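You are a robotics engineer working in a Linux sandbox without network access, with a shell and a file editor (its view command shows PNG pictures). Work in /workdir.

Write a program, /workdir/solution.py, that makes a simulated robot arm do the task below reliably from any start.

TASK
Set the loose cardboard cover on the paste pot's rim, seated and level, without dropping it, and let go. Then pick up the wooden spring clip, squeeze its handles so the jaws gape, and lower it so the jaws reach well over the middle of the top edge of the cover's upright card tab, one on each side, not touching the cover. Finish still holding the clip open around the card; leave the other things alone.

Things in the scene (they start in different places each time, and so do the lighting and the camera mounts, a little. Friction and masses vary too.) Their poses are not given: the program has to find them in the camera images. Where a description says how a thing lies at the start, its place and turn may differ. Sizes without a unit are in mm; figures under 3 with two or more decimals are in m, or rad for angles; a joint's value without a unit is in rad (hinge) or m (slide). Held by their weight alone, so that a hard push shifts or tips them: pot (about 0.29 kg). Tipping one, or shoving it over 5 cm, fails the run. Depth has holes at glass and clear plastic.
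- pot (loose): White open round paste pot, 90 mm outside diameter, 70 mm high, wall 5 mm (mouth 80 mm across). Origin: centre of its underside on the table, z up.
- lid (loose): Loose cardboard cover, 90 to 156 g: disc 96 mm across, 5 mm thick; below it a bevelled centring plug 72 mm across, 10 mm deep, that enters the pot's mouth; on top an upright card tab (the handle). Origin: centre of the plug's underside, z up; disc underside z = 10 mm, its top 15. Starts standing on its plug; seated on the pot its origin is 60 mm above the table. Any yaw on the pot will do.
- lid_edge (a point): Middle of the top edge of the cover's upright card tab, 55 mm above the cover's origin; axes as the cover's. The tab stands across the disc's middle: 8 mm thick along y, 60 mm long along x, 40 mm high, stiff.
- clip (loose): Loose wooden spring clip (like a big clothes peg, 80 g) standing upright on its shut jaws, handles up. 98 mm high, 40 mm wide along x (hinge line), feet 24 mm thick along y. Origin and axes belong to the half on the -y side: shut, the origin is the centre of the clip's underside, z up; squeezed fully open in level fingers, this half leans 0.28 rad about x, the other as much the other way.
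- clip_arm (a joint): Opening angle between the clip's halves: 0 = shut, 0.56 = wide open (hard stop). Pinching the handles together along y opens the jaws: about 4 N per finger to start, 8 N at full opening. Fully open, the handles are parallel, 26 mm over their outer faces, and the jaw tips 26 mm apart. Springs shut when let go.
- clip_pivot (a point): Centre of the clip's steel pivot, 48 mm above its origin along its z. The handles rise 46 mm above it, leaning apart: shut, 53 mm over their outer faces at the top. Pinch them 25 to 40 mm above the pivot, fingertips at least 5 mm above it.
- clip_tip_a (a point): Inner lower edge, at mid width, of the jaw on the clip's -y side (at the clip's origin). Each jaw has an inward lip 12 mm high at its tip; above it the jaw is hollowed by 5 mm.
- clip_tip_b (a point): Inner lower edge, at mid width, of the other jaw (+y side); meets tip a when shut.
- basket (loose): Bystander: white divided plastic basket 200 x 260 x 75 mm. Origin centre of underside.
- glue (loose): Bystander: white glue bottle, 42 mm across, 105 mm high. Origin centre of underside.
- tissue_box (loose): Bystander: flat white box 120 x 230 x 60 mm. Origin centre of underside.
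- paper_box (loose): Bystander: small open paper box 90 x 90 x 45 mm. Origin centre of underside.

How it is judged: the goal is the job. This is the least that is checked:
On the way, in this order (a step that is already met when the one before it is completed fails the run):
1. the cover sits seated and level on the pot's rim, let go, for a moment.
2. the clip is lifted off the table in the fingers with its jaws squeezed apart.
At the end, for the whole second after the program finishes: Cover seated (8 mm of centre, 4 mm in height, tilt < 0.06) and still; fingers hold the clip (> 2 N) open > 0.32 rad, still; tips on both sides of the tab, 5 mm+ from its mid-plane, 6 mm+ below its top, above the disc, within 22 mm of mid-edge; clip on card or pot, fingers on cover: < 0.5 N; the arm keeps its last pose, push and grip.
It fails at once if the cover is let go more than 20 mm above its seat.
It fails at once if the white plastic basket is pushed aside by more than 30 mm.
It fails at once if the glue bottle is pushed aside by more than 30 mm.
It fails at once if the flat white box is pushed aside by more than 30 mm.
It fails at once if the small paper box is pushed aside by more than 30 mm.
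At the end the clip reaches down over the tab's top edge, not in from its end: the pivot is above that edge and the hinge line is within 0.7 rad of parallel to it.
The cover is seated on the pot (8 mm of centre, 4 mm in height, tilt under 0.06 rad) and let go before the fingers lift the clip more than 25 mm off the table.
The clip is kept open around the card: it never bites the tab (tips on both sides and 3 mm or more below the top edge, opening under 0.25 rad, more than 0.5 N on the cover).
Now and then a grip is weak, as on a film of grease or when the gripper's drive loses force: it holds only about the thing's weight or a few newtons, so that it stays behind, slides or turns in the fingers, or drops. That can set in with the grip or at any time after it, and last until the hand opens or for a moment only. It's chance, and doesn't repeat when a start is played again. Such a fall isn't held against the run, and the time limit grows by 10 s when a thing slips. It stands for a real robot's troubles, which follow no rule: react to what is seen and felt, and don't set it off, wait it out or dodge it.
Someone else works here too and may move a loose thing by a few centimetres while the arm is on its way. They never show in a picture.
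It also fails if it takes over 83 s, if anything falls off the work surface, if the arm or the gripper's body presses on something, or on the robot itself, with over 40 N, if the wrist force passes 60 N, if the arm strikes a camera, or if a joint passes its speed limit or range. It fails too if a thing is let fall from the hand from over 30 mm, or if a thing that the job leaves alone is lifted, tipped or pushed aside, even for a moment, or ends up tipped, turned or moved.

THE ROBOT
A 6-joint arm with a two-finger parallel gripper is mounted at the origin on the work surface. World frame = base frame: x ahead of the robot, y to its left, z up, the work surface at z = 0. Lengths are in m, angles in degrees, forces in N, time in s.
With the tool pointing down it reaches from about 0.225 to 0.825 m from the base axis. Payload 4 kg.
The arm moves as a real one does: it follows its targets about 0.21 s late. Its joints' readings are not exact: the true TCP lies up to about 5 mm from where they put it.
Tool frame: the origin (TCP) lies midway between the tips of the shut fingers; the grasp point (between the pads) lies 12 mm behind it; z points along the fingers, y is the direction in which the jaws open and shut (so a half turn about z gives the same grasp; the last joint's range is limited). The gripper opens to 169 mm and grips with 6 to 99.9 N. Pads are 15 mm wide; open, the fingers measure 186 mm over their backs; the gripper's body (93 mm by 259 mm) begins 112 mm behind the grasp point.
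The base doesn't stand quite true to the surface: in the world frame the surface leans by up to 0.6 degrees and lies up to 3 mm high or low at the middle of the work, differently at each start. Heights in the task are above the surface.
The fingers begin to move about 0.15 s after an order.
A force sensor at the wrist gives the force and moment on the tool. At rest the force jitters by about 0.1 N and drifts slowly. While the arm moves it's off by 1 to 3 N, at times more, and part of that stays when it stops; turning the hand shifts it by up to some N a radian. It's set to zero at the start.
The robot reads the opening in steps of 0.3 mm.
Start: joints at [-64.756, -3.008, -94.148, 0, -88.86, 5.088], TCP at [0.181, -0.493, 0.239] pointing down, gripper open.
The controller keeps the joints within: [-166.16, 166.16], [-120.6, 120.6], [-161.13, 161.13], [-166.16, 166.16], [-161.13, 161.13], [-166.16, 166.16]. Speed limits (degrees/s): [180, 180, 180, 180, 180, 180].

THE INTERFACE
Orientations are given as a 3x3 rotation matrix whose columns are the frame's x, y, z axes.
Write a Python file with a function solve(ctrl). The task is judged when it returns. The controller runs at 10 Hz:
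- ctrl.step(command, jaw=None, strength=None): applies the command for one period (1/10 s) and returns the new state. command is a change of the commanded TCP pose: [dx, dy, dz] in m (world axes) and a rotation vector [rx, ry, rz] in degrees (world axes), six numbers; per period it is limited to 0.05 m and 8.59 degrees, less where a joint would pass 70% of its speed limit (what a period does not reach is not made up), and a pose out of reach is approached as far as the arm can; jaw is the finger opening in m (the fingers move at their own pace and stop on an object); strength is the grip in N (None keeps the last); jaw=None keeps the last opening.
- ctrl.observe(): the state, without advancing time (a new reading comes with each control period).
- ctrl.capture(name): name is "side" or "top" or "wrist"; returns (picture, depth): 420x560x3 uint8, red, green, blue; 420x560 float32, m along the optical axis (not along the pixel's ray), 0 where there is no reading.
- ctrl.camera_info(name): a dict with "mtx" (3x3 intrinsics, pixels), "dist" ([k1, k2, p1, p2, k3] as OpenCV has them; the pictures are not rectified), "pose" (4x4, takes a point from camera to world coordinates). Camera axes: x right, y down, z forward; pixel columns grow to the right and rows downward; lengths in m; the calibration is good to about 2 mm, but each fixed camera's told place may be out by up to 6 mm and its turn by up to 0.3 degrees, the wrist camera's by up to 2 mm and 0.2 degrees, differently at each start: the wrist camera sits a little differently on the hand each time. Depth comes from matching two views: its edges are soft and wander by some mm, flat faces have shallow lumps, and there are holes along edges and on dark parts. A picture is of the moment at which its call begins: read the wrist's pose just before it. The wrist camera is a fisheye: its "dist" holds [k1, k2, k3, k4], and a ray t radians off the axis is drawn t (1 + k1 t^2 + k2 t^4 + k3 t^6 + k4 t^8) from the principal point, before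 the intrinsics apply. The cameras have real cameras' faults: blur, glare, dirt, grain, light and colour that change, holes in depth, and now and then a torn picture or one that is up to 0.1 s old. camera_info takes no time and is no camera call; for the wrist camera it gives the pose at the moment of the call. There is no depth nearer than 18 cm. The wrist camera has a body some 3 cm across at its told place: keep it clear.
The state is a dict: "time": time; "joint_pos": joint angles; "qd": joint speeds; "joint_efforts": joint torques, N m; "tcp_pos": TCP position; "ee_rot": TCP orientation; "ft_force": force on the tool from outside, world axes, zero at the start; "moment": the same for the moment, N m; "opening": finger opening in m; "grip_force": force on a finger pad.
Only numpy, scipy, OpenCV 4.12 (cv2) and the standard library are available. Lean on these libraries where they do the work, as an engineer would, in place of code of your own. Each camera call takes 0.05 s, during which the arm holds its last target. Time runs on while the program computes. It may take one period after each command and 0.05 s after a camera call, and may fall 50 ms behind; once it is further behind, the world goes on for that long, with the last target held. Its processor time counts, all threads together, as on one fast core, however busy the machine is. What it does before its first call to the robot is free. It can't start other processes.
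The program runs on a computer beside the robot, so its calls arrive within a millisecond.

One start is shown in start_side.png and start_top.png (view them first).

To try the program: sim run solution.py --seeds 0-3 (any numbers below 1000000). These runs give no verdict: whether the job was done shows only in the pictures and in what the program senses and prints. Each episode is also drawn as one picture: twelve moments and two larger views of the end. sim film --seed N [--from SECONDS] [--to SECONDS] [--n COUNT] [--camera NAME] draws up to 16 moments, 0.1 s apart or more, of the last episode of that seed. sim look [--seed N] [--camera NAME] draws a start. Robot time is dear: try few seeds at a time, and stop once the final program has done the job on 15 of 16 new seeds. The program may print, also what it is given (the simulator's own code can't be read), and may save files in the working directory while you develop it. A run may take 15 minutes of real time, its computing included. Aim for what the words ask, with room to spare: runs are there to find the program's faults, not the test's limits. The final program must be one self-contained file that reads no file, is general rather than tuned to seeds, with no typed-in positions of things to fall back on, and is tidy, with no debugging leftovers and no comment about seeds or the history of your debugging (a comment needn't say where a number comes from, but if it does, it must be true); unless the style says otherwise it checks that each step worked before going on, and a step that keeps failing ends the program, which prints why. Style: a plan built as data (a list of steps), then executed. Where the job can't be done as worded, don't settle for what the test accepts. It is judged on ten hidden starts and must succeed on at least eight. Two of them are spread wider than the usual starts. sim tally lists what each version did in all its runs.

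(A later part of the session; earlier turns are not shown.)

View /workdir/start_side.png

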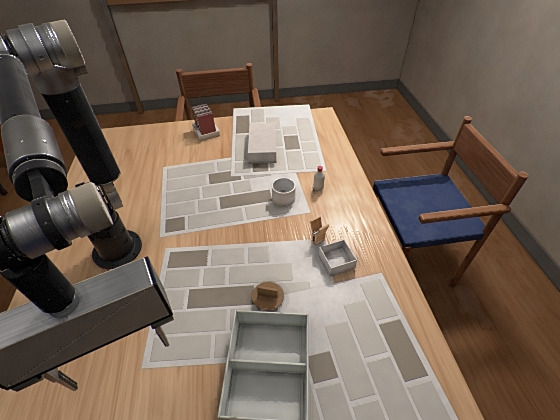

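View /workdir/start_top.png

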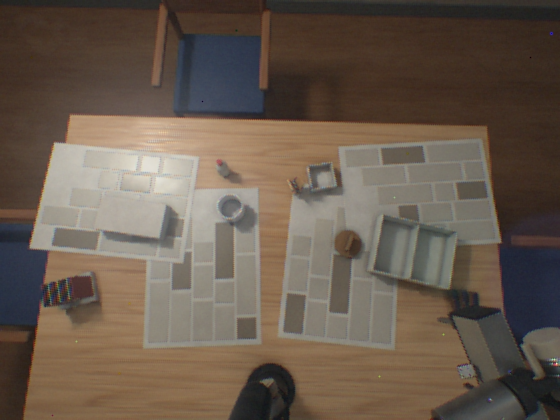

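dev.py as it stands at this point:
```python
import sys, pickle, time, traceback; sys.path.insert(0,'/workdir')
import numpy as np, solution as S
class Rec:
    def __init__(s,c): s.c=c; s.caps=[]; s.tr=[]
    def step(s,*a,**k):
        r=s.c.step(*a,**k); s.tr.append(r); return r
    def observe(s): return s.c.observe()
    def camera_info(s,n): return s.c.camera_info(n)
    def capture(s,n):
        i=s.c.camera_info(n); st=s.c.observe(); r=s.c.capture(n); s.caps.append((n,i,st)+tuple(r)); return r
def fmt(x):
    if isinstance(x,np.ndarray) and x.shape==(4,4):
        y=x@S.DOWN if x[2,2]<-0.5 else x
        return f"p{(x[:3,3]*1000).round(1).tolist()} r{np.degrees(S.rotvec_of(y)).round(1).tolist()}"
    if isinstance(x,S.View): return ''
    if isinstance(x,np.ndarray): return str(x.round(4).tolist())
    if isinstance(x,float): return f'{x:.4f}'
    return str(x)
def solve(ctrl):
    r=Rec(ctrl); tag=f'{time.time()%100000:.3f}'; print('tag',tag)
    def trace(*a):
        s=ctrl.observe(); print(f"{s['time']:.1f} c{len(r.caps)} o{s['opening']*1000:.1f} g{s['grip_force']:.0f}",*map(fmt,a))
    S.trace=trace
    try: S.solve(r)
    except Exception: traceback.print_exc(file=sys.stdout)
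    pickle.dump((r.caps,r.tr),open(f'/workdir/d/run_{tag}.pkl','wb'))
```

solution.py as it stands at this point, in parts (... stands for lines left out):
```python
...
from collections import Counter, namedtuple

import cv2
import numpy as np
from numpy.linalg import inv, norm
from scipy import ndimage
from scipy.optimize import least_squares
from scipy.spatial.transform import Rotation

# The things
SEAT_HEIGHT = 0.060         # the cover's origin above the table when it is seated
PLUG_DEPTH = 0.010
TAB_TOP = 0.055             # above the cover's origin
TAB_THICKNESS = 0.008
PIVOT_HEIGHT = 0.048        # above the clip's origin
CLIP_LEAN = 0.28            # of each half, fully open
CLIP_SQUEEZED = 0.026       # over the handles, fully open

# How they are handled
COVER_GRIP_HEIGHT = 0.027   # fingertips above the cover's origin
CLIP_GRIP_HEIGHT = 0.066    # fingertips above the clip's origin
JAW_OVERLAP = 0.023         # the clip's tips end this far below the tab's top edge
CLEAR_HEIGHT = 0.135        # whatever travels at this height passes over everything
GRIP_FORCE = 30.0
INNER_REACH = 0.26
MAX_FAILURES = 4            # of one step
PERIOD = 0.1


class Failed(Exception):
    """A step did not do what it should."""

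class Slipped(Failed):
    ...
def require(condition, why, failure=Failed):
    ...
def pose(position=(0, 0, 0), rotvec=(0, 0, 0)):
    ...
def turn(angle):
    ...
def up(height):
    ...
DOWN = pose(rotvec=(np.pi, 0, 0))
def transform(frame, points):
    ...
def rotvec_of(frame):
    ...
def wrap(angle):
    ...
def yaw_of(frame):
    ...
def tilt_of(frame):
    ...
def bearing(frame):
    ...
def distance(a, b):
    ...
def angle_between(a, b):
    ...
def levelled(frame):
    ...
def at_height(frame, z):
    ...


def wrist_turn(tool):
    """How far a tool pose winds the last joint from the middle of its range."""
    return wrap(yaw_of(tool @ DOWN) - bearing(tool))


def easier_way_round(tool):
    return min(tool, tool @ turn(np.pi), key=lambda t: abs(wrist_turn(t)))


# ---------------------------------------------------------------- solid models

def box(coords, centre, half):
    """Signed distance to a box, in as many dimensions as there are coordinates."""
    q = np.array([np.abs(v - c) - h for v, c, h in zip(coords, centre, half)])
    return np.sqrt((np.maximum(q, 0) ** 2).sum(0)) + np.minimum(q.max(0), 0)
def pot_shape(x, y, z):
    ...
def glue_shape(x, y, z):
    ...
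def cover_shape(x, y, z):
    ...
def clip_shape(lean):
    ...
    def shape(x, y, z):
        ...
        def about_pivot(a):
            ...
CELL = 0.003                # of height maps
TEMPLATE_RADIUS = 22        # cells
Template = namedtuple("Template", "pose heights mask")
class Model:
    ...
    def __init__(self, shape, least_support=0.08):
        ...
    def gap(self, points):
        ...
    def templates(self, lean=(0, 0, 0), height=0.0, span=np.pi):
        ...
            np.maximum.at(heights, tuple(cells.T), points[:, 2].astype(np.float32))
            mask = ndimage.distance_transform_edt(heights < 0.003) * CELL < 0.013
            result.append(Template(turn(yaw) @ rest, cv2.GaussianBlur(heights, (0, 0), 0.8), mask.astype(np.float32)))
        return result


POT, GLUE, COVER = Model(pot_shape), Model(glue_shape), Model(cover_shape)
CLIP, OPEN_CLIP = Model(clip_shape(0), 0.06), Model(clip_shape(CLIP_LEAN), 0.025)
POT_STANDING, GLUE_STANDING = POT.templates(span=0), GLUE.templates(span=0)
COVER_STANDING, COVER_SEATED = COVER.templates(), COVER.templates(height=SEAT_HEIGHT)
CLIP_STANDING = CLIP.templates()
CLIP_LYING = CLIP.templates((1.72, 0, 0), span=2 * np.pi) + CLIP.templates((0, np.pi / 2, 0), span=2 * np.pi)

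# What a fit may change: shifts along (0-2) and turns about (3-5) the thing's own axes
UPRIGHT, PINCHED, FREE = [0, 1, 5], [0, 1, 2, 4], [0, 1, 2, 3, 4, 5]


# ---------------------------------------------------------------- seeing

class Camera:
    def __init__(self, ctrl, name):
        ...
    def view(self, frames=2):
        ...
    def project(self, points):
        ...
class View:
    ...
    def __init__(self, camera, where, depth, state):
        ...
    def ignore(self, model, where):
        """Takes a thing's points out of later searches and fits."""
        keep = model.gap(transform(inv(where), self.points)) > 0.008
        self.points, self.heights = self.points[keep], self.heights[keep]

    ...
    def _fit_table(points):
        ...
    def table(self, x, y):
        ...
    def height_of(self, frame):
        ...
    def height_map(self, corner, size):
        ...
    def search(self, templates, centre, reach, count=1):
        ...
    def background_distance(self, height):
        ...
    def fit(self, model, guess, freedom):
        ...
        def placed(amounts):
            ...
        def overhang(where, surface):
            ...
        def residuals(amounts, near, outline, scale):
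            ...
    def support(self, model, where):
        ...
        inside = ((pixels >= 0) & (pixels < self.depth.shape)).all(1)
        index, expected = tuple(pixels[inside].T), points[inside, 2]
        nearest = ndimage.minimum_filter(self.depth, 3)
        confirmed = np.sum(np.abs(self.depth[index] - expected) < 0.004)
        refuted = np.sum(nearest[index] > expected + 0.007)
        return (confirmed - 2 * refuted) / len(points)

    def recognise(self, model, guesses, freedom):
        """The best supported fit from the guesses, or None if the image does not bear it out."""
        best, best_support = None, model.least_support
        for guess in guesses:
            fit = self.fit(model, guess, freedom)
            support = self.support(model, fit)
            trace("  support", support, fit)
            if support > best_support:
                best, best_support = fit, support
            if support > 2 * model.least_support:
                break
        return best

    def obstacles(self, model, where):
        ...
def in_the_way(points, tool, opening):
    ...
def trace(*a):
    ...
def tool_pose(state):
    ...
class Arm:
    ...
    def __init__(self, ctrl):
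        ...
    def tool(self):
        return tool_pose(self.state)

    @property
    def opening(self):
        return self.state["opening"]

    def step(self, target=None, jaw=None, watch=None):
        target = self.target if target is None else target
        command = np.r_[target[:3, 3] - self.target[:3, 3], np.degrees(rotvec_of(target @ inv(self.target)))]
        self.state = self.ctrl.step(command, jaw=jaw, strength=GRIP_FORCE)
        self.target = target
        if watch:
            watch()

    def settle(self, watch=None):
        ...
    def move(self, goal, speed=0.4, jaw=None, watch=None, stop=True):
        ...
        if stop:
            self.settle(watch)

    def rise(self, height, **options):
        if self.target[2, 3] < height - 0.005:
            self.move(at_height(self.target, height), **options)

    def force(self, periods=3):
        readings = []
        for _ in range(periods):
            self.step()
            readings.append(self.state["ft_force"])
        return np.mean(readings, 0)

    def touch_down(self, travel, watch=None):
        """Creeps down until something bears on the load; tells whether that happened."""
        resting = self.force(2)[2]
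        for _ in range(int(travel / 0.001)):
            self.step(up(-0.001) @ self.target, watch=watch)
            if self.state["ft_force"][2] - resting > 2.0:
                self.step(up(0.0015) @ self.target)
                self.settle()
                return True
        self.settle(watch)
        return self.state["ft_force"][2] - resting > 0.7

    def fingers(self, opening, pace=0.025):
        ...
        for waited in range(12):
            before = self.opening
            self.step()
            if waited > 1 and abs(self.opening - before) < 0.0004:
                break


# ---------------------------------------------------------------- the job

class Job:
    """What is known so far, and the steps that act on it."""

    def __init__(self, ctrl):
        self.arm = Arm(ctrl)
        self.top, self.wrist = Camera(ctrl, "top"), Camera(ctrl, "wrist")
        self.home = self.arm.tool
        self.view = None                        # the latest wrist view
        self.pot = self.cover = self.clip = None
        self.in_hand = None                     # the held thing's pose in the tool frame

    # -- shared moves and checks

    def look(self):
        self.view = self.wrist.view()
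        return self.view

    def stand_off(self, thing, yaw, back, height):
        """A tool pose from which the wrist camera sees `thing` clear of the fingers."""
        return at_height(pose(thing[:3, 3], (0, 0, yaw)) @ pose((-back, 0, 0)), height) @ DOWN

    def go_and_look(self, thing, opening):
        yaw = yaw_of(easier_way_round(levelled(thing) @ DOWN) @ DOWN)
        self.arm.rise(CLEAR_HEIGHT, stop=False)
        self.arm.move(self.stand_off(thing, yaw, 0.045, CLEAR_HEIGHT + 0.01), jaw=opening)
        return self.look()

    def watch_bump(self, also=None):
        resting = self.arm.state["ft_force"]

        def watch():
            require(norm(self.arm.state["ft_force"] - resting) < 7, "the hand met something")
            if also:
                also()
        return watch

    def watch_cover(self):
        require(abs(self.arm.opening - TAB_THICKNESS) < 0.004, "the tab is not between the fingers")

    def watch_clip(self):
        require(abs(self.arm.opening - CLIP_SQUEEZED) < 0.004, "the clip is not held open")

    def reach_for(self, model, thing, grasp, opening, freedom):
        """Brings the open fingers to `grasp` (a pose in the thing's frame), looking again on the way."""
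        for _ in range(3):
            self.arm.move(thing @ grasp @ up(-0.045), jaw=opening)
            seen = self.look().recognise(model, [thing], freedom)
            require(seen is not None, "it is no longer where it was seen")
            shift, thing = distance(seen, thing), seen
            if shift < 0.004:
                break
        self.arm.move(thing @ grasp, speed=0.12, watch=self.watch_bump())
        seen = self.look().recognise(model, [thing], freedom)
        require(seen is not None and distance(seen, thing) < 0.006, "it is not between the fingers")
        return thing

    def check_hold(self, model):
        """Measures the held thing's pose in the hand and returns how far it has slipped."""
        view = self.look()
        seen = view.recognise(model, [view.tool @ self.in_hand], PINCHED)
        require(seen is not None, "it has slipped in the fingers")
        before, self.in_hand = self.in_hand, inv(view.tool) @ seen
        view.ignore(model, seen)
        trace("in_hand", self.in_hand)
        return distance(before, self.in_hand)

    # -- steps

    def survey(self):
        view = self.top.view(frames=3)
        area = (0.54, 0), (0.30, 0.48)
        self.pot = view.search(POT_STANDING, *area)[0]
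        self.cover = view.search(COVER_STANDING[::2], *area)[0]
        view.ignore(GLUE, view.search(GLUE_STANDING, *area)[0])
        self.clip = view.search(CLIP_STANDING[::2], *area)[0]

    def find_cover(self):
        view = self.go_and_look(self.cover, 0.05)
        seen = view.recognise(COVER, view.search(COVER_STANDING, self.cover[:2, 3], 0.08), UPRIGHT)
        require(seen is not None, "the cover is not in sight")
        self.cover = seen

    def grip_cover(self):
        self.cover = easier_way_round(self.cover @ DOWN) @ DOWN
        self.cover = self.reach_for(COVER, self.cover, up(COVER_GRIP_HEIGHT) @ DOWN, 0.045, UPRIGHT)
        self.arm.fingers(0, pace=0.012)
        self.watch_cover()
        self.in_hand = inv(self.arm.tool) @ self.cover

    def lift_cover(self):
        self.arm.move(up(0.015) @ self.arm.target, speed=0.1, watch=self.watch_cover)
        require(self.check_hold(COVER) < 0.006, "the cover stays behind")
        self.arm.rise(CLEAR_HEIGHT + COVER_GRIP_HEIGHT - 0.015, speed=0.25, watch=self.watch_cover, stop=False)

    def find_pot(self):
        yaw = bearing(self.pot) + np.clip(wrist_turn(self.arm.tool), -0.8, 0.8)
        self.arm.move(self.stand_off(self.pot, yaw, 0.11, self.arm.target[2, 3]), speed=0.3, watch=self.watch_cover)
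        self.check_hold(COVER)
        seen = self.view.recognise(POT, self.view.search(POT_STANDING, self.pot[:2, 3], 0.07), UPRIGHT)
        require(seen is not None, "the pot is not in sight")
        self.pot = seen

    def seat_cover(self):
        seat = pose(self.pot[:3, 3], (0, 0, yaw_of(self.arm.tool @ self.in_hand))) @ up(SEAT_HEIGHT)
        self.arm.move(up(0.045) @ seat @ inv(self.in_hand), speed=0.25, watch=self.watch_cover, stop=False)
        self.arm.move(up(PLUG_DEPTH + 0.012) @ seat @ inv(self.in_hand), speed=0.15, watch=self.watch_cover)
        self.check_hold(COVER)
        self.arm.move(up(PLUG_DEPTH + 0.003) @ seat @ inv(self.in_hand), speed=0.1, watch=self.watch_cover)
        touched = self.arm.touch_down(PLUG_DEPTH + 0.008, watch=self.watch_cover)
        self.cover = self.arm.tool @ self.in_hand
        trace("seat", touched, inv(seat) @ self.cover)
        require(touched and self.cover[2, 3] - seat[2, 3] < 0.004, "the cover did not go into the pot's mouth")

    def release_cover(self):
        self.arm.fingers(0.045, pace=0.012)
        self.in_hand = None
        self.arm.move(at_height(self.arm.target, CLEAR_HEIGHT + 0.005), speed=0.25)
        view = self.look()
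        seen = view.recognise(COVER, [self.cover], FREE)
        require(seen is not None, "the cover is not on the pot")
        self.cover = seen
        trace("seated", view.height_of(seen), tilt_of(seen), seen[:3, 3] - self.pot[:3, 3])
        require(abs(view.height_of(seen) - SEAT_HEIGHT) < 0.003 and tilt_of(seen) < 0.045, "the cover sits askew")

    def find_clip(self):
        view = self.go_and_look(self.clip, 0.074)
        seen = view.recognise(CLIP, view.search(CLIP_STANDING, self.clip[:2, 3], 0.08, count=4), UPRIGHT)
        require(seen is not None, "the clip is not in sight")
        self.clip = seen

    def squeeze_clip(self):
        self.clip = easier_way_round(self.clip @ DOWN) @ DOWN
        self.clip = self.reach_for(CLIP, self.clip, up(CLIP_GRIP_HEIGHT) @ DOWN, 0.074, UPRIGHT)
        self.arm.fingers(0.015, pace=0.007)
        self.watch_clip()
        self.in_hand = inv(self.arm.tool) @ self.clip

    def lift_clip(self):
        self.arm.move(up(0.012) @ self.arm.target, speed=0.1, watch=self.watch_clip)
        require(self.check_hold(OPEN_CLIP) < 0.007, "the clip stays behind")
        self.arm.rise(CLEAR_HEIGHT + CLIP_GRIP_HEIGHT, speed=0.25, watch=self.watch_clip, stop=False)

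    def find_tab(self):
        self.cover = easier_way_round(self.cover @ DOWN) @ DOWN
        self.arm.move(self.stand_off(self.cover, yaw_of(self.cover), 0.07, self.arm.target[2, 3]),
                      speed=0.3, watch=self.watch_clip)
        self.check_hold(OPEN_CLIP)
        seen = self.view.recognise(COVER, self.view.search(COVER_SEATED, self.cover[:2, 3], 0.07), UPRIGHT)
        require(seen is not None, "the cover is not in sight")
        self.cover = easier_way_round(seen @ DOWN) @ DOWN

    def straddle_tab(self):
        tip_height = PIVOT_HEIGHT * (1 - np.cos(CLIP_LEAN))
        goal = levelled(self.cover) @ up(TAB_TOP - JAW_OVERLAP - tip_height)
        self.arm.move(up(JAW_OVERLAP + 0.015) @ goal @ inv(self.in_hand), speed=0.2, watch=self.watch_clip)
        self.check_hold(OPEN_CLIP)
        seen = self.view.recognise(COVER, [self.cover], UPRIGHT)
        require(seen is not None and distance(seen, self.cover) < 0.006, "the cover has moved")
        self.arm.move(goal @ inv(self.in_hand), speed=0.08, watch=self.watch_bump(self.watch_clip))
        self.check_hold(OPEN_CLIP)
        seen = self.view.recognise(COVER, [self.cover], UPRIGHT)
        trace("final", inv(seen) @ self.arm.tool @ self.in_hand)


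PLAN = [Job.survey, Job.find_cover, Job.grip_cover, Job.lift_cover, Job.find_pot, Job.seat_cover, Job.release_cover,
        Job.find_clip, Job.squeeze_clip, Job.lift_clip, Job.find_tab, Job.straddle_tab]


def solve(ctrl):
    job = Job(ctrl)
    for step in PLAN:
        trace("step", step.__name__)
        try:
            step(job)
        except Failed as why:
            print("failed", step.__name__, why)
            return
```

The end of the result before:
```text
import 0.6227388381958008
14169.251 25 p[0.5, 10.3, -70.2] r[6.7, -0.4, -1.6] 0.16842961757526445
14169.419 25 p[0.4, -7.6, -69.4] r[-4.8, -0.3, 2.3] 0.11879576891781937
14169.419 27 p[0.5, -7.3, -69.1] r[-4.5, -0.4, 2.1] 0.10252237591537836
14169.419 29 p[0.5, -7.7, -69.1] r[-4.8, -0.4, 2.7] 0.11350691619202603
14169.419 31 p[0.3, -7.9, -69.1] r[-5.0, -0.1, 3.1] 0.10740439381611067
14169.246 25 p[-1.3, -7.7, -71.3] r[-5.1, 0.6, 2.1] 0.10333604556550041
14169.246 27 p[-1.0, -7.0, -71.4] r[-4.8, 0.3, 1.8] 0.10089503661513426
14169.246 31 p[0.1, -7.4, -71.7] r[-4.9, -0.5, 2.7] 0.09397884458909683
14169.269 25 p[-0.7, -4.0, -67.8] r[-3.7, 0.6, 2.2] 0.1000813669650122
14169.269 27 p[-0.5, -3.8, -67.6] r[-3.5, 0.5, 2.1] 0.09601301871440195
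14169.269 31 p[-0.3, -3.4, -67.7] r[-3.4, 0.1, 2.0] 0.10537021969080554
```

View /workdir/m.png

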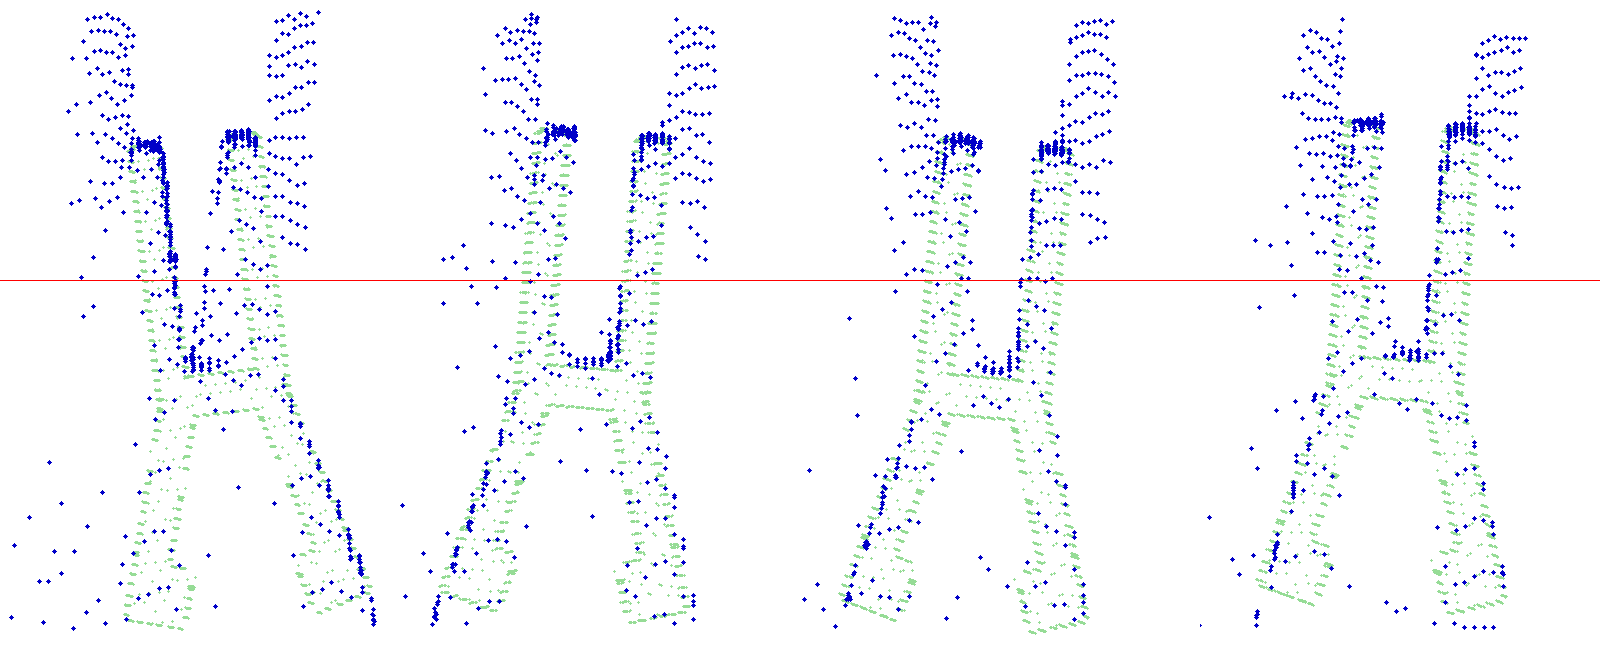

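```bash
cd /workdir; python3 - <<'E'
s=open('solution.py').read()
s=s.replace('''UPRIGHT, PINCHED, FREE = [0, 1, 5], [0, 1, 2, 4], [0, 1, 2, 3, 4, 5]''','''UPRIGHT, PINCHED, FREE = [0, 1, 5], [0, 1, 2, 3, 4], [0, 1, 2, 3, 4, 5]''')
s=s.replace("INNER_REACH = 0.26","INNER_REACH = 0.235")
s=s.replace("Model(clip_shape(CLIP_LEAN), 0.025)","Model(clip_shape(CLIP_LEAN), 0.035)")
s=s.replace('''def easier_way_round(tool):
    return min(tool, tool @ turn(np.pi), key=lambda t: abs(wrist_turn(t)))


''','')
s=s.replace('''    def step(self, target=None''','''    def easier_way_round(self, tool):
        """`tool` or its half turn, whichever needs less winding of the last joint and keeps it in range."""
        def winding(option):
            angle = wrist_turn(option)
            return abs(angle - wrist_turn(self.target)) + abs(angle) / 2 + 10 * (abs(angle) > 2.1)
        return min(tool, tool @ turn(np.pi), key=winding)

    def step(self, target=None''')
s=s.replace('''    def force(self, periods=3):''','''    def force(self, periods):''')
s=s.replace("self.step(up(0.0015) @ self.target)","self.step(up(0.002) @ self.target)").replace("resting > 2.0:","resting > 1.5:")
a=s.index("# ---------------------------------------------------------------- the job")
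s=s[:a]+'''# ---------------------------------------------------------------- the job

class Job:
    """What is known so far, and the steps that act on it."""

    def __init__(self, ctrl):
        self.arm = Arm(ctrl)
        self.top, self.wrist = Camera(ctrl, "top"), Camera(ctrl, "wrist")
        self.home = self.arm.tool
        self.view = None                        # the latest wrist view
        self.bystanders = None                  # points on everything that is to be left alone
        self.pot = self.cover = self.clip = None
        self.held = self.in_hand = None         # the held thing's model, and its pose in the tool frame

    # -- looking

    def look(self):
        self.view = self.wrist.view()
        return self.view

    def look_at(self, thing, yaw, back, height, **options):
        """Looks from `back` behind the thing, where the fingers and their load do not hide it."""
        self.arm.move(at_height(pose(thing[:3, 3], (0, 0, yaw)) @ pose((-back, 0, 0)), height) @ DOWN, **options)
        return self.look()

    def facing(self, thing):
        """A symmetric thing's pose, with the half turn chosen that suits the arm."""
        return self.arm.easier_way_round(thing @ DOWN) @ DOWN

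    def find(self, name, model, last_seen, standing, fallen):
        """Finds a loose thing with the empty hand: near where it was last seen, else anywhere."""
        for whole_table in (False, True):
            if whole_table:
                self.arm.move(self.home)
                view = self.top.view(frames=3)
                view.points, view.heights = view.apart_from(self.bystanders)
                last_seen = view.search(standing[::2] + fallen[::2], *WORK_AREA)[0]
            self.arm.rise(CLEAR_HEIGHT, stop=False)
            for _ in range(2):
                yaw = yaw_of(self.facing(levelled(last_seen)))
                view = self.look_at(last_seen, yaw, 0.045, CLEAR_HEIGHT + 0.01, jaw=CLIP_OPENINGS[0])
                seen = view.recognise(model, view.search(standing, last_seen[:2, 3], 0.08, count=3), UPRIGHT, sure=True)
                if seen is None:
                    seen = view.recognise(model, view.search(standing + fallen, last_seen[:2, 3], 0.17, count=6), FREE)
                if seen is None:
                    break
                if norm((seen - last_seen)[:2, 3]) < 0.07:
                    return seen
                last_seen = seen
        raise Failed(f"the {name} is not to be seen")

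    # -- holding

    def watch_hold(self):
        if self.held is COVER:
            require(abs(self.arm.opening - TAB_THICKNESS) < 0.004, "the tab is not between the fingers", Slipped)
        else:
            require(abs(self.arm.opening - CLIP_SQUEEZED) < 0.004, "the clip is not held open", Slipped)

    def watch_bump(self, limit=7.0):
        resting = self.arm.state["ft_force"]

        def watch():
            if self.held:
                self.watch_hold()
            require(norm(self.arm.state["ft_force"] - resting) < limit, "the hand met something")
        return watch

    def carry(self, thing, **options):
        """Moves the held thing to a pose."""
        self.arm.move(thing @ inv(self.in_hand), **{"watch": self.watch_hold, **options})

    def locate_in_hand(self, model):
        """The held thing's pose in the tool frame in the latest view, or None."""
        pads = up(-0.012)
        changes = [up(slide) @ pads @ pose(rotvec=(0, swing, 0)) @ inv(pads)
                   for swing in (0, 0.35, -0.35) for slide in (0, 0.012)]
        seen = self.view.recognise(model, [self.view.tool @ change @ self.in_hand for change in changes], PINCHED)
        return None if seen is None else inv(self.view.tool) @ seen

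    def check_hold(self, allowed):
        """Updates the held thing's pose from the latest view; it must have slipped less than `allowed`."""
        seen = self.locate_in_hand(self.held)
        require(seen is not None, "it has shifted in the fingers", Slipped)
        slip, self.in_hand = distance(seen, self.in_hand), seen
        trace("in_hand", DOWN @ seen)
        self.view.ignore(self.held, self.view.tool @ seen)
        require(slip < allowed and tilt_of(DOWN @ seen) < 0.2, "it has slipped in the fingers", Slipped)

    def reach_for(self, model, thing, grasp, opening):
        """Brings the open fingers to `grasp` (a pose in the thing's frame), looking again on the way."""
        freedom = UPRIGHT if tilt_of(thing) < 0.03 else FREE
        for _ in range(3):
            self.arm.move(thing @ grasp @ up(-0.045), jaw=opening)
            seen = self.look().recognise(model, [thing], freedom)
            require(seen is not None, "it is no longer where it was seen")
            shift, thing = distance(seen, thing), seen
            if shift < 0.004:
                break
        self.arm.move(thing @ grasp, speed=0.12, watch=self.watch_bump())
        seen = self.look().recognise(model, [thing], freedom)
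        require(seen is not None and distance(seen, thing) < 0.006, "it is not between the fingers")
        return thing

    def take_hold(self, model, thing):
        self.held, self.in_hand = model, inv(self.arm.tool) @ thing

    def free_places(self, near, other):
        """Places on the table clear of the bystanders, the pot and one other thing, nearest first."""
        grid = np.mgrid[0.33:0.67:0.02, -0.3:0.31:0.02].reshape(2, -1).T
        room = np.minimum.reduce([cKDTree(self.bystanders[:, :2]).query(grid)[0],
                                  norm(grid - self.pot[:2, 3], axis=1) - 0.05,
                                  norm(grid - other[:2, 3], axis=1) - 0.05])
        cost = norm(grid - near[:2, 3], axis=1) + 10 * np.maximum(0.085 - room, 0)
        return [pose((x, y, self.view.table(x, y))) for x, y in grid[np.argsort(cost)]]

    # -- steps

    def survey(self):
        view = self.top.view(frames=3)
        found = []
        for model, templates in ((POT, POT_STANDING), (COVER, COVER_STANDING[::2])):
            found.append(view.search(templates, *WORK_AREA)[0])
        self.pot, self.cover = found
        standing = view.points[view.heights > 0.02]
        view.ignore(GLUE, view.search(GLUE_STANDING, *WORK_AREA)[0])
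        self.clip = view.search(CLIP_STANDING[::2], *WORK_AREA)[0]
        for thing, radius in ((self.pot, 0.06), (self.cover, 0.055), (self.clip, 0.045)):
            standing = standing[norm(standing[:, :2] - thing[:2, 3], axis=1) > radius]
        self.bystanders = standing[(standing[:, 0] > 0.15) & (standing[:, 2] < 0.13)]

    def find_cover(self):
        self.cover = self.find("cover", COVER, self.cover, COVER_STANDING, COVER_FALLEN)
        require(tilt_of(self.cover) < 1.1, "the cover lies with its tab out of reach")

    def grip_cover(self):
        self.cover = self.facing(self.cover)
        self.cover = self.reach_for(COVER, self.cover, up(COVER_GRIP_HEIGHT) @ DOWN, COVER_OPENING)
        self.arm.fingers(0, pace=0.012)
        self.take_hold(COVER, self.cover)
        self.watch_hold()

    def lift(self):
        self.arm.move(up(0.015) @ self.arm.target, speed=0.1, watch=self.watch_hold)
        self.look()
        self.check_hold(0.008)
        require(self.arm.state["grip_force"] > GRIP_FORCE / 2, "the grip is weak", Slipped)
        thing = self.arm.tool @ self.in_hand
        self.carry(at_height(thing, max(CLEAR_HEIGHT, thing[2, 3])), speed=0.25, stop=False)

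    def find_pot(self):
        self.arm.rise(CLEAR_HEIGHT + self.in_hand[2, 3], speed=0.25, watch=self.watch_hold, stop=False)
        yaw = bearing(self.pot) + np.clip(wrist_turn(self.arm.target), -0.8, 0.8)
        for _ in range(3):
            view = self.look_at(self.pot, yaw, 0.11, self.arm.target[2, 3], speed=0.3, watch=self.watch_hold)
            self.check_hold(0.012)
            guesses = view.search(POT_STANDING, self.pot[:2, 3], 0.09)
            seen = view.recognise(POT, guesses, UPRIGHT)
            shift, self.pot = distance(guesses[0], self.pot), guesses[0] if seen is None else seen
            if seen is not None and shift < 0.025:
                return
        raise Failed("the pot is not to be seen")

    def seat_cover(self):
        seat = pose(self.pot[:3, 3], (0, 0, yaw_of(self.arm.tool @ self.in_hand))) @ up(SEAT_HEIGHT)
        self.carry(up(0.055) @ seat, speed=0.25, stop=False)
        self.carry(up(PLUG_DEPTH + 0.012) @ seat, speed=0.15)
        self.look()
        self.check_hold(0.012)
        self.carry(up(PLUG_DEPTH + 0.003) @ seat, speed=0.1)
        self.arm.touch_down(PLUG_DEPTH + 0.007, watch=self.watch_hold)
        self.cover = self.arm.tool @ self.in_hand
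        trace("seat", inv(seat) @ self.cover)
        require(self.cover[2, 3] - seat[2, 3] < 0.003, "the plug did not go into the pot's mouth")

    def release_cover(self):
        self.arm.fingers(COVER_OPENING, pace=0.012)
        self.held = None
        self.arm.move(at_height(self.arm.target, CLEAR_HEIGHT + 0.005), speed=0.25)
        seen = self.look().recognise(COVER, [self.cover], FREE)
        require(seen is not None, "the cover is not on the pot")
        self.cover = seen
        trace("seated", self.view.height_of(seen), tilt_of(seen), seen[:3, 3] - self.pot[:3, 3])
        require(abs(self.view.height_of(seen) - SEAT_HEIGHT) < 0.003 and tilt_of(seen) < 0.04, "the cover sits askew")
        self.cover = at_height(levelled(seen), seen[2, 3])

    def find_clip(self):
        self.clip = self.find("clip", CLIP, self.clip, CLIP_STANDING, CLIP_FALLEN)
        if tilt_of(self.clip) > 0.5:
            self.stand_clip_up()
            self.clip = self.find("clip", CLIP, self.clip, CLIP_STANDING, CLIP_FALLEN)
            require(tilt_of(self.clip) < 0.5, "the clip does not stay upright")

    def stand_clip_up(self):
        raise Failed("lying")

    def squeeze_clip(self):
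        self.clip = self.facing(self.clip)
        around = self.view.obstacles(CLIP, self.clip)
        options = [(up(CLIP_GRIP_HEIGHT + extra) @ DOWN, opening) for extra in (0, 0.007) for opening in CLIP_OPENINGS]
        grasp, opening = min(options, key=lambda o: in_the_way(around, self.clip @ o[0], o[1]))
        self.clip = self.reach_for(CLIP, self.clip, grasp, opening)
        self.take_hold(OPEN_CLIP, self.clip)
        # The clip grows taller as it opens: the hand rises with it, or the table would lever it sideways.
        self.arm.fingers(CLIP_SHUT - 0.002, pace=0.008)
        start = self.arm.target
        for s in np.linspace(0, 1, 8)[1:]:
            self.arm.step(up(0.007 * np.sqrt(s)) @ start, jaw=CLIP_SHUT - 0.002 - 0.03 * s * s)
        self.arm.fingers(CLIP_SQUEEZED - 0.011)
        self.watch_hold()

    def find_tab(self):
        self.arm.rise(CLEAR_HEIGHT + self.in_hand[2, 3], speed=0.25, watch=self.watch_hold, stop=False)
        for _ in range(3):
            self.cover = self.facing(self.cover)
            view = self.look_at(self.cover, yaw_of(self.cover), 0.07, self.arm.target[2, 3],
                                speed=0.3, watch=self.watch_hold)
            self.check_hold(0.008)
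            seen = view.recognise(COVER, view.search(COVER_SEATED, self.cover[:2, 3], 0.09, count=3), UPRIGHT)
            require(seen is not None, "the cover is not to be seen on the pot")
            shift, self.cover = distance(seen, self.cover), self.facing(seen)
            self.pot = up(-SEAT_HEIGHT) @ seen
            if shift < 0.02:
                break

    def straddle_tab(self):
        goal = self.cover @ up(TAB_TOP - JAW_OVERLAP - PIVOT_HEIGHT * (1 - np.cos(CLIP_LEAN)))
        self.carry(up(JAW_OVERLAP + 0.015) @ goal, speed=0.2)
        self.look()
        self.check_hold(0.003)
        seen = self.view.recognise(COVER, [self.cover], UPRIGHT)
        require(seen is not None and distance(seen, self.cover) < 0.005, "the cover has moved")
        free = self.arm.force(2)
        self.carry(goal, speed=0.1, watch=self.watch_bump(4.0))
        self.look()
        self.check_hold(0.003)
        seen = self.view.recognise(COVER, [self.cover], UPRIGHT)
        require(seen is not None, "the cover has moved")
        along, across, height = (inv(seen) @ self.arm.tool @ self.in_hand)[:3, 3]
        trace("final", inv(seen) @ self.arm.tool @ self.in_hand, self.arm.state["ft_force"] - free)
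        require(abs(along) < 0.012 and abs(across) < 0.005 and abs(TAB_TOP - JAW_OVERLAP - height) < 0.008,
                "the jaws are not centred on the tab")
        require(norm(self.arm.state["ft_force"] - free) < 1.5, "the clip touches the cover")

    # -- recoveries

    def back_off(self):
        """Withdraws the hand, and whatever it holds, from where it is."""
        self.arm.settle()
        self.arm.move(self.arm.target @ up(-0.04), speed=0.2)

    def set_down(self):
        """Puts a slipping thing back on the table if it is still in the fingers, and opens them."""
        is_cover = self.held is COVER
        empty = TAB_THICKNESS / 2 if is_cover else CLIP_SQUEEZED - 0.005
        grip_height = COVER_GRIP_HEIGHT if is_cover else CLIP_GRIP_HEIGHT

        def watch():
            require(self.arm.opening > empty, "it fell", Slipped)

        try:
            watch()
            aloft = self.view.height_of(self.arm.target) > grip_height + 0.03
            if aloft:
                self.arm.rise(CLEAR_HEIGHT + grip_height, speed=0.3, watch=watch, stop=False)
            self.arm.settle(watch)
            self.look()
            seen = self.locate_in_hand(self.held if self.arm.opening < 0.04 else CLIP)
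            self.in_hand = up(0.02) @ self.in_hand if seen is None else seen
            thing = levelled(self.arm.tool @ self.in_hand)
            trace("set_down", aloft, seen is not None, DOWN @ self.in_hand)
            if aloft:
                place = self.free_places(thing, self.clip if is_cover else self.cover)[0] @ turn(yaw_of(thing))
                self.carry(at_height(place, thing[2, 3]), speed=0.3, watch=watch, stop=False)
            else:
                place = at_height(thing, self.view.table(*thing[:2, 3]))
            if self.view.height_of(thing) > 0.006:
                self.carry(up(0.006) @ place, speed=0.2, watch=watch)
            self.arm.touch_down(0.012 if seen is not None else 0.028, watch=watch)
        except Slipped:
            self.arm.settle()
        where = levelled(self.arm.tool @ DOWN)
        self.cover, self.clip = (where, self.clip) if is_cover else (self.cover, where)
        self.arm.fingers(COVER_OPENING if is_cover else CLIP_OPENINGS[0], pace=0.008)
        self.held = None


# After a failure the hand backs off and the plan resumes at `retry`;
# after a slip the thing is set down and the plan resumes at `regrip`.
Step = namedtuple("Step", "name action retry regrip", defaults=[None])
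PLAN = [
    Step("survey", Job.survey, retry="survey"),
    Step("find cover", Job.find_cover, retry="find cover"),
    Step("grip cover", Job.grip_cover, retry="find cover", regrip="find cover"),
    Step("lift cover", Job.lift, retry="lift cover", regrip="find cover"),
    Step("find pot", Job.find_pot, retry="find pot", regrip="find cover"),
    Step("seat cover", Job.seat_cover, retry="find pot", regrip="find cover"),
    Step("release cover", Job.release_cover, retry="find cover"),
    Step("find clip", Job.find_clip, retry="find clip"),
    Step("squeeze clip", Job.squeeze_clip, retry="find clip", regrip="find clip"),
    Step("lift clip", Job.lift, retry="lift clip", regrip="find clip"),
    Step("find tab", Job.find_tab, retry="find tab", regrip="find clip"),
    Step("straddle tab", Job.straddle_tab, retry="find tab", regrip="find clip"),
]


def solve(ctrl):
    job = Job(ctrl)
    names = [step.name for step in PLAN]
    failures = Counter()
    index = 0
    while index < len(PLAN):
        step = PLAN[index]
        trace("step", step.name)
        try:
            step.action(job)
            index += 1
        except Failed as why:
            print(f"{job.arm.state['time']:.1f} s, {step.name}: {why}")
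            failures[step.name] += 1
            if failures[step.name] >= MAX_FAILURES:
                print(f"Giving up: '{step.name}' keeps failing.")
                return
            if isinstance(why, Slipped):
                job.set_down()
                index = names.index(step.regrip)
            else:
                job.back_off()
                index = names.index(step.retry)
    print("Done: the cover is seated and the clip is held open over its tab.")
'''
s=s.replace('''CLIP_SQUEEZED = 0.026       # over the handles, fully open
''','''CLIP_SHUT = 0.053           # over the handles, shut
CLIP_SQUEEZED = 0.026       # over the handles, fully open
''').replace('''JAW_OVERLAP =''','''COVER_OPENING = 0.045
CLIP_OPENINGS = 0.074, 0.064  # the second is for a clip that stands close to something
JAW_OVERLAP =''').replace("CLEAR_HEIGHT = 0.135 ","CLEAR_HEIGHT = 0.135 ").replace("MAX_FAILURES =","WORK_AREA = (0.53, 0), (0.31, 0.48)  # centre and half size\nMAX_FAILURES =")
s=s.replace("CLIP_LYING =","CLIP_FALLEN =").replace("CLIP_STANDING = CLIP.templates()\n","COVER_FALLEN = COVER_SEATED + [t for lean in ((0.6, 0, 0), (0, 0.6, 0)) for t in COVER.templates(lean, span=2 * np.pi)[::2]]\nCLIP_STANDING = CLIP.templates()\n")
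s=s.replace("from scipy.spatial.transform","from scipy.spatial import cKDTree\nfrom scipy.spatial.transform")
s=s.replace('''    def recognise(self, model, guesses, freedom):''','''    def recognise(self, model, guesses, freedom, sure=False):''').replace("best, best_support = None, model.least_support","best, best_support = None, model.least_support * (2 if sure else 1)")
s=s.replace('''                view.points, view.heights = view.apart_from(self.bystanders)
''','''                view.keep(cKDTree(self.bystanders).query(view.points, distance_upper_bound=0.01)[0] > 0.01)
''')
s=s.replace('''        keep = model.gap(transform(inv(where), self.points)) > 0.008
        self.points, self.heights = self.points[keep], self.heights[keep]
''','''        self.keep(model.gap(transform(inv(where), self.points)) > 0.008)

    def keep(self, chosen):
        self.points, self.heights = self.points[chosen], self.heights[chosen]
''')
open('solution.py','w').write(s)
E
sim run dev.py --seeds 2-9 | grep -v 'step \|support\|drawn'
```

```text
seed 2: stopped at 70.82 s: the program stopped with an error, or used up its computing time (70.82 s, 0.27 s of it while the program computed)
  peaks (forces smoothed over 0.04 s; joint_speed as a share of its limit): {'wrist_N': 6.51, 'joint_speed': 0.37}; upsets: ['lid was moved 19 mm at 2.6 s']
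  printed:
    Traceback (most recent call last):
      File "/workdir/dev.py", line 26, in solve
        pickle.dump((r.caps,r.tr),open(f'/workdir/d/run_{tag}.pkl','wb'))
        ~~~~~~~~~~~^^^^^^^^^^^^^^^^^^^^^^^^^^^^^^^^^^^^^^^^^^^^^^^^^^^^^^
    OSError: [Errno 27] File too large
    tag 14323.413
    8.3 c11 o7.8 g30 in_hand p[1.7, -0.5, -27.9] r[0.0, -0.2, -0.0]
    10.8 c13 o7.8 g30 in_hand p[1.6, -0.7, -27.8] r[0.0, -0.2, -0.0]
    13.1 c15 o7.8 g30 in_hand p[2.1, -0.6, -27.9] r[-0.0, -0.0, -0.0]
    16.1 c15 o7.8 g30 seat p[0.1, -0.4, -1.4] r[-0.0, -0.0, -0.0]
    18.1 c17 o45.0 g0 seated 0.0589 0.0109 [-0.001, 0.0005, 0.0589]
    26.5 c25 o25.3 g30 in_hand p[-0.7, -1.0, -63.9] r[-0.6, 1.0, 0.1]
    29.9 c27 o25.3 g30 in_hand p[-1.1, -1.0, -63.7] r[-0.8, 1.4, 0.1]
    31.6 c29 o25.3 g30 in_hand p[-0.6, -0.5, -63.7] r[-0.6, 0.8, 0.1]
    33.3 c31 o25.3 g30 in_hand p[0.0, 1.0, -72.7] r[0.6, 0.1, 0.1]
    33.2 s, straddle tab: it has slipped in the fingers
    34.5 c33 o25.3 g30 set_down True True p[-0.2, 0.9, -72.2] r[0.5, 0.5, 0.1]
    47.5 c41 o25.6 g29 in_hand p[-0.6, 0.7, -64.5] r[0.2, 0.1, 0.1]
    50.1 c43 o25.6 g29 in_hand p[-0.9, 1.1, -64.2] r[0.5, 0.7, 0.1]
    51.6 c45 o25.6 g29 in_hand p[-0.8, 2.9, -72.9] r[1.7, 0.1, 0.1]
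    51.5 s, straddle tab: it has slipped in the fingers
    52.1 c47 o25.6 g29 set_down True True p[-0.1, 2.8, -72.9] r[1.7, -0.3, 0.1]
    64.8 c55 o25.3 g30 in_hand p[0.4, 0.8, -72.6] r[0.7, -0.2, -0.0]
    67.3 c57 o25.3 g30 in_hand p[-0.1, 0.8, -72.6] r[0.6, 0.2, -0.0]
    69.1 c59 o25.3 g30 in_hand p[-0.0, 1.0, -72.9] r[0.6, 0.1, -0.0]
    70.8 c61 o25.3 g30 in_hand p[0.1, 0.5, -73.3] r[0.4, 0.2, -0.0]
    70.8 c61 o25.3 g30 final p[0.8, -1.4, 29.8] r[-0.3, 0.1, 0.5] [0.1158, 0.0334, 0.2391]
    Done: the cover is seated and the clip is held open over its tab.
seed 3: ran (34.65 s, 0.2 s of it while the program computed)
  peaks (forces smoothed over 0.04 s; joint_speed as a share of its limit): {'wrist_N': 5.41, 'joint_speed': 0.35}; upsets: ['lid was moved 25 mm at 1.2 s']
  printed:
    tag 14323.495
    7.2 c11 o7.8 g30 in_hand p[0.7, 0.2, -28.3] r[0.3, 0.4, -0.0]
    11.5 c13 o7.8 g30 in_hand p[0.7, 0.8, -28.2] r[0.3, 0.4, -0.0]
    13.9 c15 o7.8 g30 in_hand p[0.3, 0.6, -28.3] r[0.3, 0.4, -0.0]
    16.9 c15 o7.8 g30 seat p[-0.2, -0.3, -1.1] r[-0.0, 0.0, -0.0]
    19.0 c17 o45.0 g0 seated 0.0585 0.0131 [-0.0003, 0.0002, 0.059]
    26.4 c25 o25.6 g30 in_hand p[-0.0, 0.4, -71.7] r[0.1, -0.0, -0.1]
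    30.1 c27 o25.6 g30 in_hand p[0.5, 1.2, -71.6] r[0.5, -0.3, -0.1]
    31.6 c29 o25.6 g30 in_hand p[0.1, 0.7, -70.9] r[0.2, 0.0, -0.1]
    33.3 c31 o25.6 g30 in_hand p[0.5, 0.9, -71.2] r[0.3, -0.3, -0.1]
    33.3 c31 o25.6 g30 final p[1.3, -0.7, 30.0] r[0.1, -0.3, 1.9] [0.0948, 0.0511, 0.1498]
    Done: the cover is seated and the clip is held open over its tab.
seed 4: stopped at 60.23 s: the program stopped with an error, or used up its computing time (60.23 s, 0.17 s of it while the program computed)
  peaks (forces smoothed over 0.04 s; joint_speed as a share of its limit): {'wrist_N': 7.5, 'joint_speed': 0.45}
  printed:
    Traceback (most recent call last):
      File "/workdir/dev.py", line 26, in solve
        pickle.dump((r.caps,r.tr),open(f'/workdir/d/run_{tag}.pkl','wb'))
        ~~~~~~~~~~~^^^^^^^^^^^^^^^^^^^^^^^^^^^^^^^^^^^^^^^^^^^^^^^^^^^^^^
    OSError: [Errno 27] File too large
    tag 14323.378
    8.7 c11 o7.8 g30 in_hand p[0.3, 0.5, -28.6] r[0.1, 0.2, 0.1]
    11.9 c13 o7.8 g30 in_hand p[0.5, 0.5, -28.5] r[0.2, 0.2, 0.1]
    14.5 c15 o7.8 g30 in_hand p[0.3, 0.8, -28.5] r[0.2, 0.3, 0.1]
    17.5 c15 o7.8 g30 seat p[0.6, 1.4, -2.5] r[-0.0, -0.0, 0.1]
    19.5 c17 o45.0 g0 seated 0.0585 0.0077 [-0.0, 0.0013, 0.0581]
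    27.2 c25 o25.3 g30 in_hand p[-0.9, 0.3, -74.4] r[-0.4, 0.8, 0.0]
    27.1 s, lift clip: it has slipped in the fingers
    27.6 c27 o25.3 g30 set_down False True p[-0.7, 0.2, -74.6] r[-0.3, 0.8, 0.0]
    38.3 c35 o25.3 g30 in_hand p[-0.4, -0.5, -74.9] r[-0.8, 0.3, 0.0]
    38.2 s, lift clip: it has slipped in the fingers
    38.7 c37 o25.3 g30 set_down False True p[-0.8, -0.7, -75.1] r[-1.0, 0.6, 0.0]
    49.3 c45 o25.3 g30 in_hand p[-0.5, -1.7, -75.4] r[-1.5, 0.6, 0.1]
    49.2 s, lift clip: it has slipped in the fingers
    49.7 c47 o25.3 g30 set_down False True p[-0.2, -1.4, -75.5] r[-1.4, 0.2, 0.1]
    60.2 c55 o25.3 g30 in_hand p[-0.8, -1.5, -75.4] r[-1.3, 0.9, 0.1]
    60.1 s, lift clip: it has slipped in the fingers
    Giving up: 'lift clip' keeps failing.
seed 5: ran (36.77 s, 0.42 s of it while the program computed)
  peaks (forces smoothed over 0.04 s; joint_speed as a share of its limit): {'wrist_N': 7.65, 'joint_speed': 0.36}
  printed:
    tag 14323.385
    8.6 c11 o7.8 g30 in_hand p[-0.6, -0.6, -27.5] r[0.1, 0.8, 0.1]
    11.8 c13 o7.8 g30 in_hand p[-0.5, 0.1, -27.6] r[0.1, 0.7, 0.1]
    14.3 c15 o7.8 g30 in_hand p[-0.2, -0.1, -27.6] r[-0.0, 0.7, 0.1]
    17.3 c15 o7.8 g30 seat p[0.3, -0.1, -0.9] r[0.0, -0.0, -0.0]
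    19.4 c17 o45.0 g0 seated 0.0589 0.0156 [-0.0004, 0.0006, 0.0593]
    27.8 c25 o25.6 g30 in_hand p[0.8, 0.5, -65.1] r[0.3, -0.7, 0.1]
    31.8 c27 o25.6 g30 in_hand p[0.0, 1.6, -72.7] r[0.9, 0.5, 0.1]
    33.7 c29 o25.6 g30 in_hand p[0.5, 1.7, -72.6] r[1.0, 0.2, 0.1]
    35.4 c31 o25.6 g30 in_hand p[1.3, 1.4, -72.5] r[1.0, -0.8, 0.1]
    35.4 c31 o25.6 g30 final p[2.7, -1.2, 30.5] r[-0.0, -1.0, 0.7] [-0.093, -0.0091, 0.0043]
    Done: the cover is seated and the clip is held open over its tab.
seed 6: ran (35.63 s, 0.38 s of it while the program computed)
  peaks (forces smoothed over 0.04 s; joint_speed as a share of its limit): {'wrist_N': 8.54, 'joint_speed': 0.28}
  printed:
    tag 14363.289
    8.2 c11 o7.8 g30 in_hand p[0.8, -0.6, -27.4] r[0.0, 0.7, 0.1]
    11.3 c13 o7.8 g30 in_hand p[1.5, -0.3, -27.4] r[0.1, 0.5, 0.1]
    13.6 c15 o7.8 g30 in_hand p[1.3, 0.1, -27.4] r[0.1, 0.6, 0.1]
    16.7 c15 o7.8 g30 seat p[0.3, -0.1, -1.6] r[-0.0, -0.0, 0.0]
    18.7 c17 o45.0 g0 seated 0.0587 0.0117 [-0.0009, 0.0001, 0.0587]
    26.9 c25 o25.3 g30 in_hand p[-0.9, -1.0, -72.8] r[-0.8, 1.3, -0.1]
    31.0 c27 o25.3 g30 in_hand p[-1.0, -0.5, -72.4] r[-0.3, 1.8, -0.1]
    32.5 c29 o25.3 g30 in_hand p[-0.2, -1.3, -73.1] r[-0.9, 0.7, -0.1]
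    34.2 c31 o25.3 g30 in_hand p[0.1, -1.1, -73.1] r[-0.7, 0.4, -0.1]
    34.2 c31 o25.3 g30 final p[0.3, 0.3, 30.3] r[0.2, -0.3, -0.6] [0.1296, -0.1629, 0.2317]
    Done: the cover is seated and the clip is held open over its tab.
seed 7: stopped at 54.02 s: the program stopped with an error, or used up its computing time (54.02 s, 0.17 s of it while the program computed)
  peaks (forces smoothed over 0.04 s; joint_speed as a share of its limit): {'wrist_N': 5.16, 'joint_speed': 0.3}
  printed:
    Traceback (most recent call last):
      File "/workdir/dev.py", line 26, in solve
        pickle.dump((r.caps,r.tr),open(f'/workdir/d/run_{tag}.pkl','wb'))
        ~~~~~~~~~~~^^^^^^^^^^^^^^^^^^^^^^^^^^^^^^^^^^^^^^^^^^^^^^^^^^^^^^
    OSError: [Errno 27] File too large
    tag 14366.821
    7.8 c11 o7.8 g30 in_hand p[0.2, 1.0, -27.3] r[0.2, 0.1, 0.1]
    11.0 c13 o7.8 g30 in_hand p[0.9, 0.9, -27.3] r[0.3, 0.0, 0.1]
    13.4 c15 o7.8 g30 in_hand p[0.6, 1.0, -27.3] r[0.2, 0.1, 0.1]
    16.4 c15 o7.8 g30 seat p[-0.1, -0.5, -1.0] r[0.0, 0.0, -0.0]
    18.4 c17 o45.0 g0 seated 0.0585 0.0146 [-0.0001, -0.0003, 0.0589]
    26.3 c25 o25.6 g30 in_hand p[-0.3, 0.7, -64.1] r[-0.3, 1.3, 0.1]
    30.5 c27 o25.6 g30 in_hand p[-0.6, 1.2, -64.2] r[-0.1, 1.5, 0.1]
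    32.4 c29 o25.6 g30 in_hand p[-0.7, 0.9, -64.0] r[-0.2, 1.4, 0.1]
    34.1 c31 o25.6 g30 in_hand p[0.2, 1.7, -72.9] r[0.2, 0.7, 0.1]
    34.0 s, straddle tab: it has slipped in the fingers
    35.3 c33 o25.6 g30 set_down True True p[-0.4, 1.7, -72.9] r[0.2, 1.2, 0.1]
    47.9 c41 o25.3 g30 in_hand p[0.9, 1.1, -72.0] r[-0.1, -0.5, -0.0]
    50.8 c43 o25.3 g30 in_hand p[1.0, 1.9, -71.7] r[0.4, -0.4, -0.0]
    52.3 c45 o25.3 g30 in_hand p[0.6, 1.4, -72.3] r[-0.1, 0.0, -0.0]
    54.0 c47 o25.3 g30 in_hand p[1.2, 1.4, -72.2] r[0.1, -0.5, -0.0]
    54.0 c47 o25.3 g30 final p[1.6, 1.7, 30.2] r[0.2, -0.5, 1.2] [0.3803, -0.4822, 0.1556]
    Done: the cover is seated and the clip is held open over its tab.
seed 8: ran (34.37 s, 0.22 s of it while the program computed)
  peaks (forces smoothed over 0.04 s; joint_speed as a share of its limit): {'wrist_N': 6.05, 'joint_speed': 0.38}; upsets: ['lid was moved 16 mm at 3.1 s']
  printed:
    tag 14396.817
    8.9 c11 o7.8 g30 in_hand p[1.3, 0.5, -28.1] r[-0.0, 0.6, 0.0]
    12.4 c13 o7.8 g30 in_hand p[1.2, 1.1, -27.9] r[-0.0, 0.5, 0.0]
    14.7 c15 o7.8 g30 in_hand p[1.4, 0.8, -27.9] r[0.0, 0.6, 0.0]
    17.6 c15 o7.8 g30 seat p[0.2, -0.0, -0.3] r[-0.0, -0.0, 0.0]
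    19.7 c17 o45.0 g0 seated 0.0597 0.0094 [-0.0005, 0.0007, 0.0598]
    26.7 c25 o25.6 g30 in_hand p[0.1, -0.8, -72.0] r[-1.0, 0.9, -0.1]
    29.8 c27 o25.6 g30 in_hand p[-0.3, -0.3, -71.8] r[-0.8, 1.2, -0.1]
    31.3 c29 o25.6 g30 in_hand p[0.6, -0.5, -71.8] r[-0.9, 0.5, -0.1]
    33.0 c31 o25.6 g30 in_hand p[0.3, -0.8, -71.9] r[-1.1, 0.6, -0.1]
    33.0 c31 o25.6 g30 final p[0.8, -1.3, 30.2] r[-0.2, 0.1, 1.9] [-0.0515, -0.216, -0.0127]
    Done: the cover is seated and the clip is held open over its tab.
seed 9: ran (34.67 s, 0.32 s of it while the program computed)
  peaks (forces smoothed over 0.04 s; joint_speed as a share of its limit): {'wrist_N': 8.97, 'joint_speed': 0.28}; upsets: ['lid was moved 22 mm at 2.7 s']
  printed:
    tag 14404.755
    8.4 c11 o7.8 g30 in_hand p[0.2, -0.8, -27.4] r[0.1, 0.1, 0.1]
    10.9 c13 o7.8 g30 in_hand p[0.4, -0.6, -27.4] r[0.1, -0.0, 0.1]
    13.2 c15 o7.8 g30 in_hand p[0.1, -0.3, -27.4] r[0.1, 0.0, 0.1]
    16.3 c15 o7.8 g30 seat p[-0.0, -0.2, -1.7] r[-0.0, -0.0, 0.0]
    18.4 c17 o45.0 g0 seated 0.0593 0.0107 [0.0, 0.0003, 0.0584]
    26.3 c25 o25.3 g30 in_hand p[0.2, -0.3, -72.6] r[0.1, 0.3, -0.1]
    30.0 c27 o25.3 g30 in_hand p[-0.3, -1.0, -72.1] r[-0.4, 0.7, -0.1]
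    31.6 c29 o25.3 g30 in_hand p[0.2, -0.4, -72.2] r[-0.0, 0.3, -0.1]
    33.3 c31 o25.3 g30 in_hand p[0.2, -0.9, -72.3] r[-0.2, 0.3, -0.1]
    33.3 c31 o25.3 g30 final p[2.7, -1.4, 30.2] r[-0.2, -0.0, 0.8] [0.2901, -0.1756, -0.0423]
    Done: the cover is seated and the clip is held open over its tab.
8 run
```

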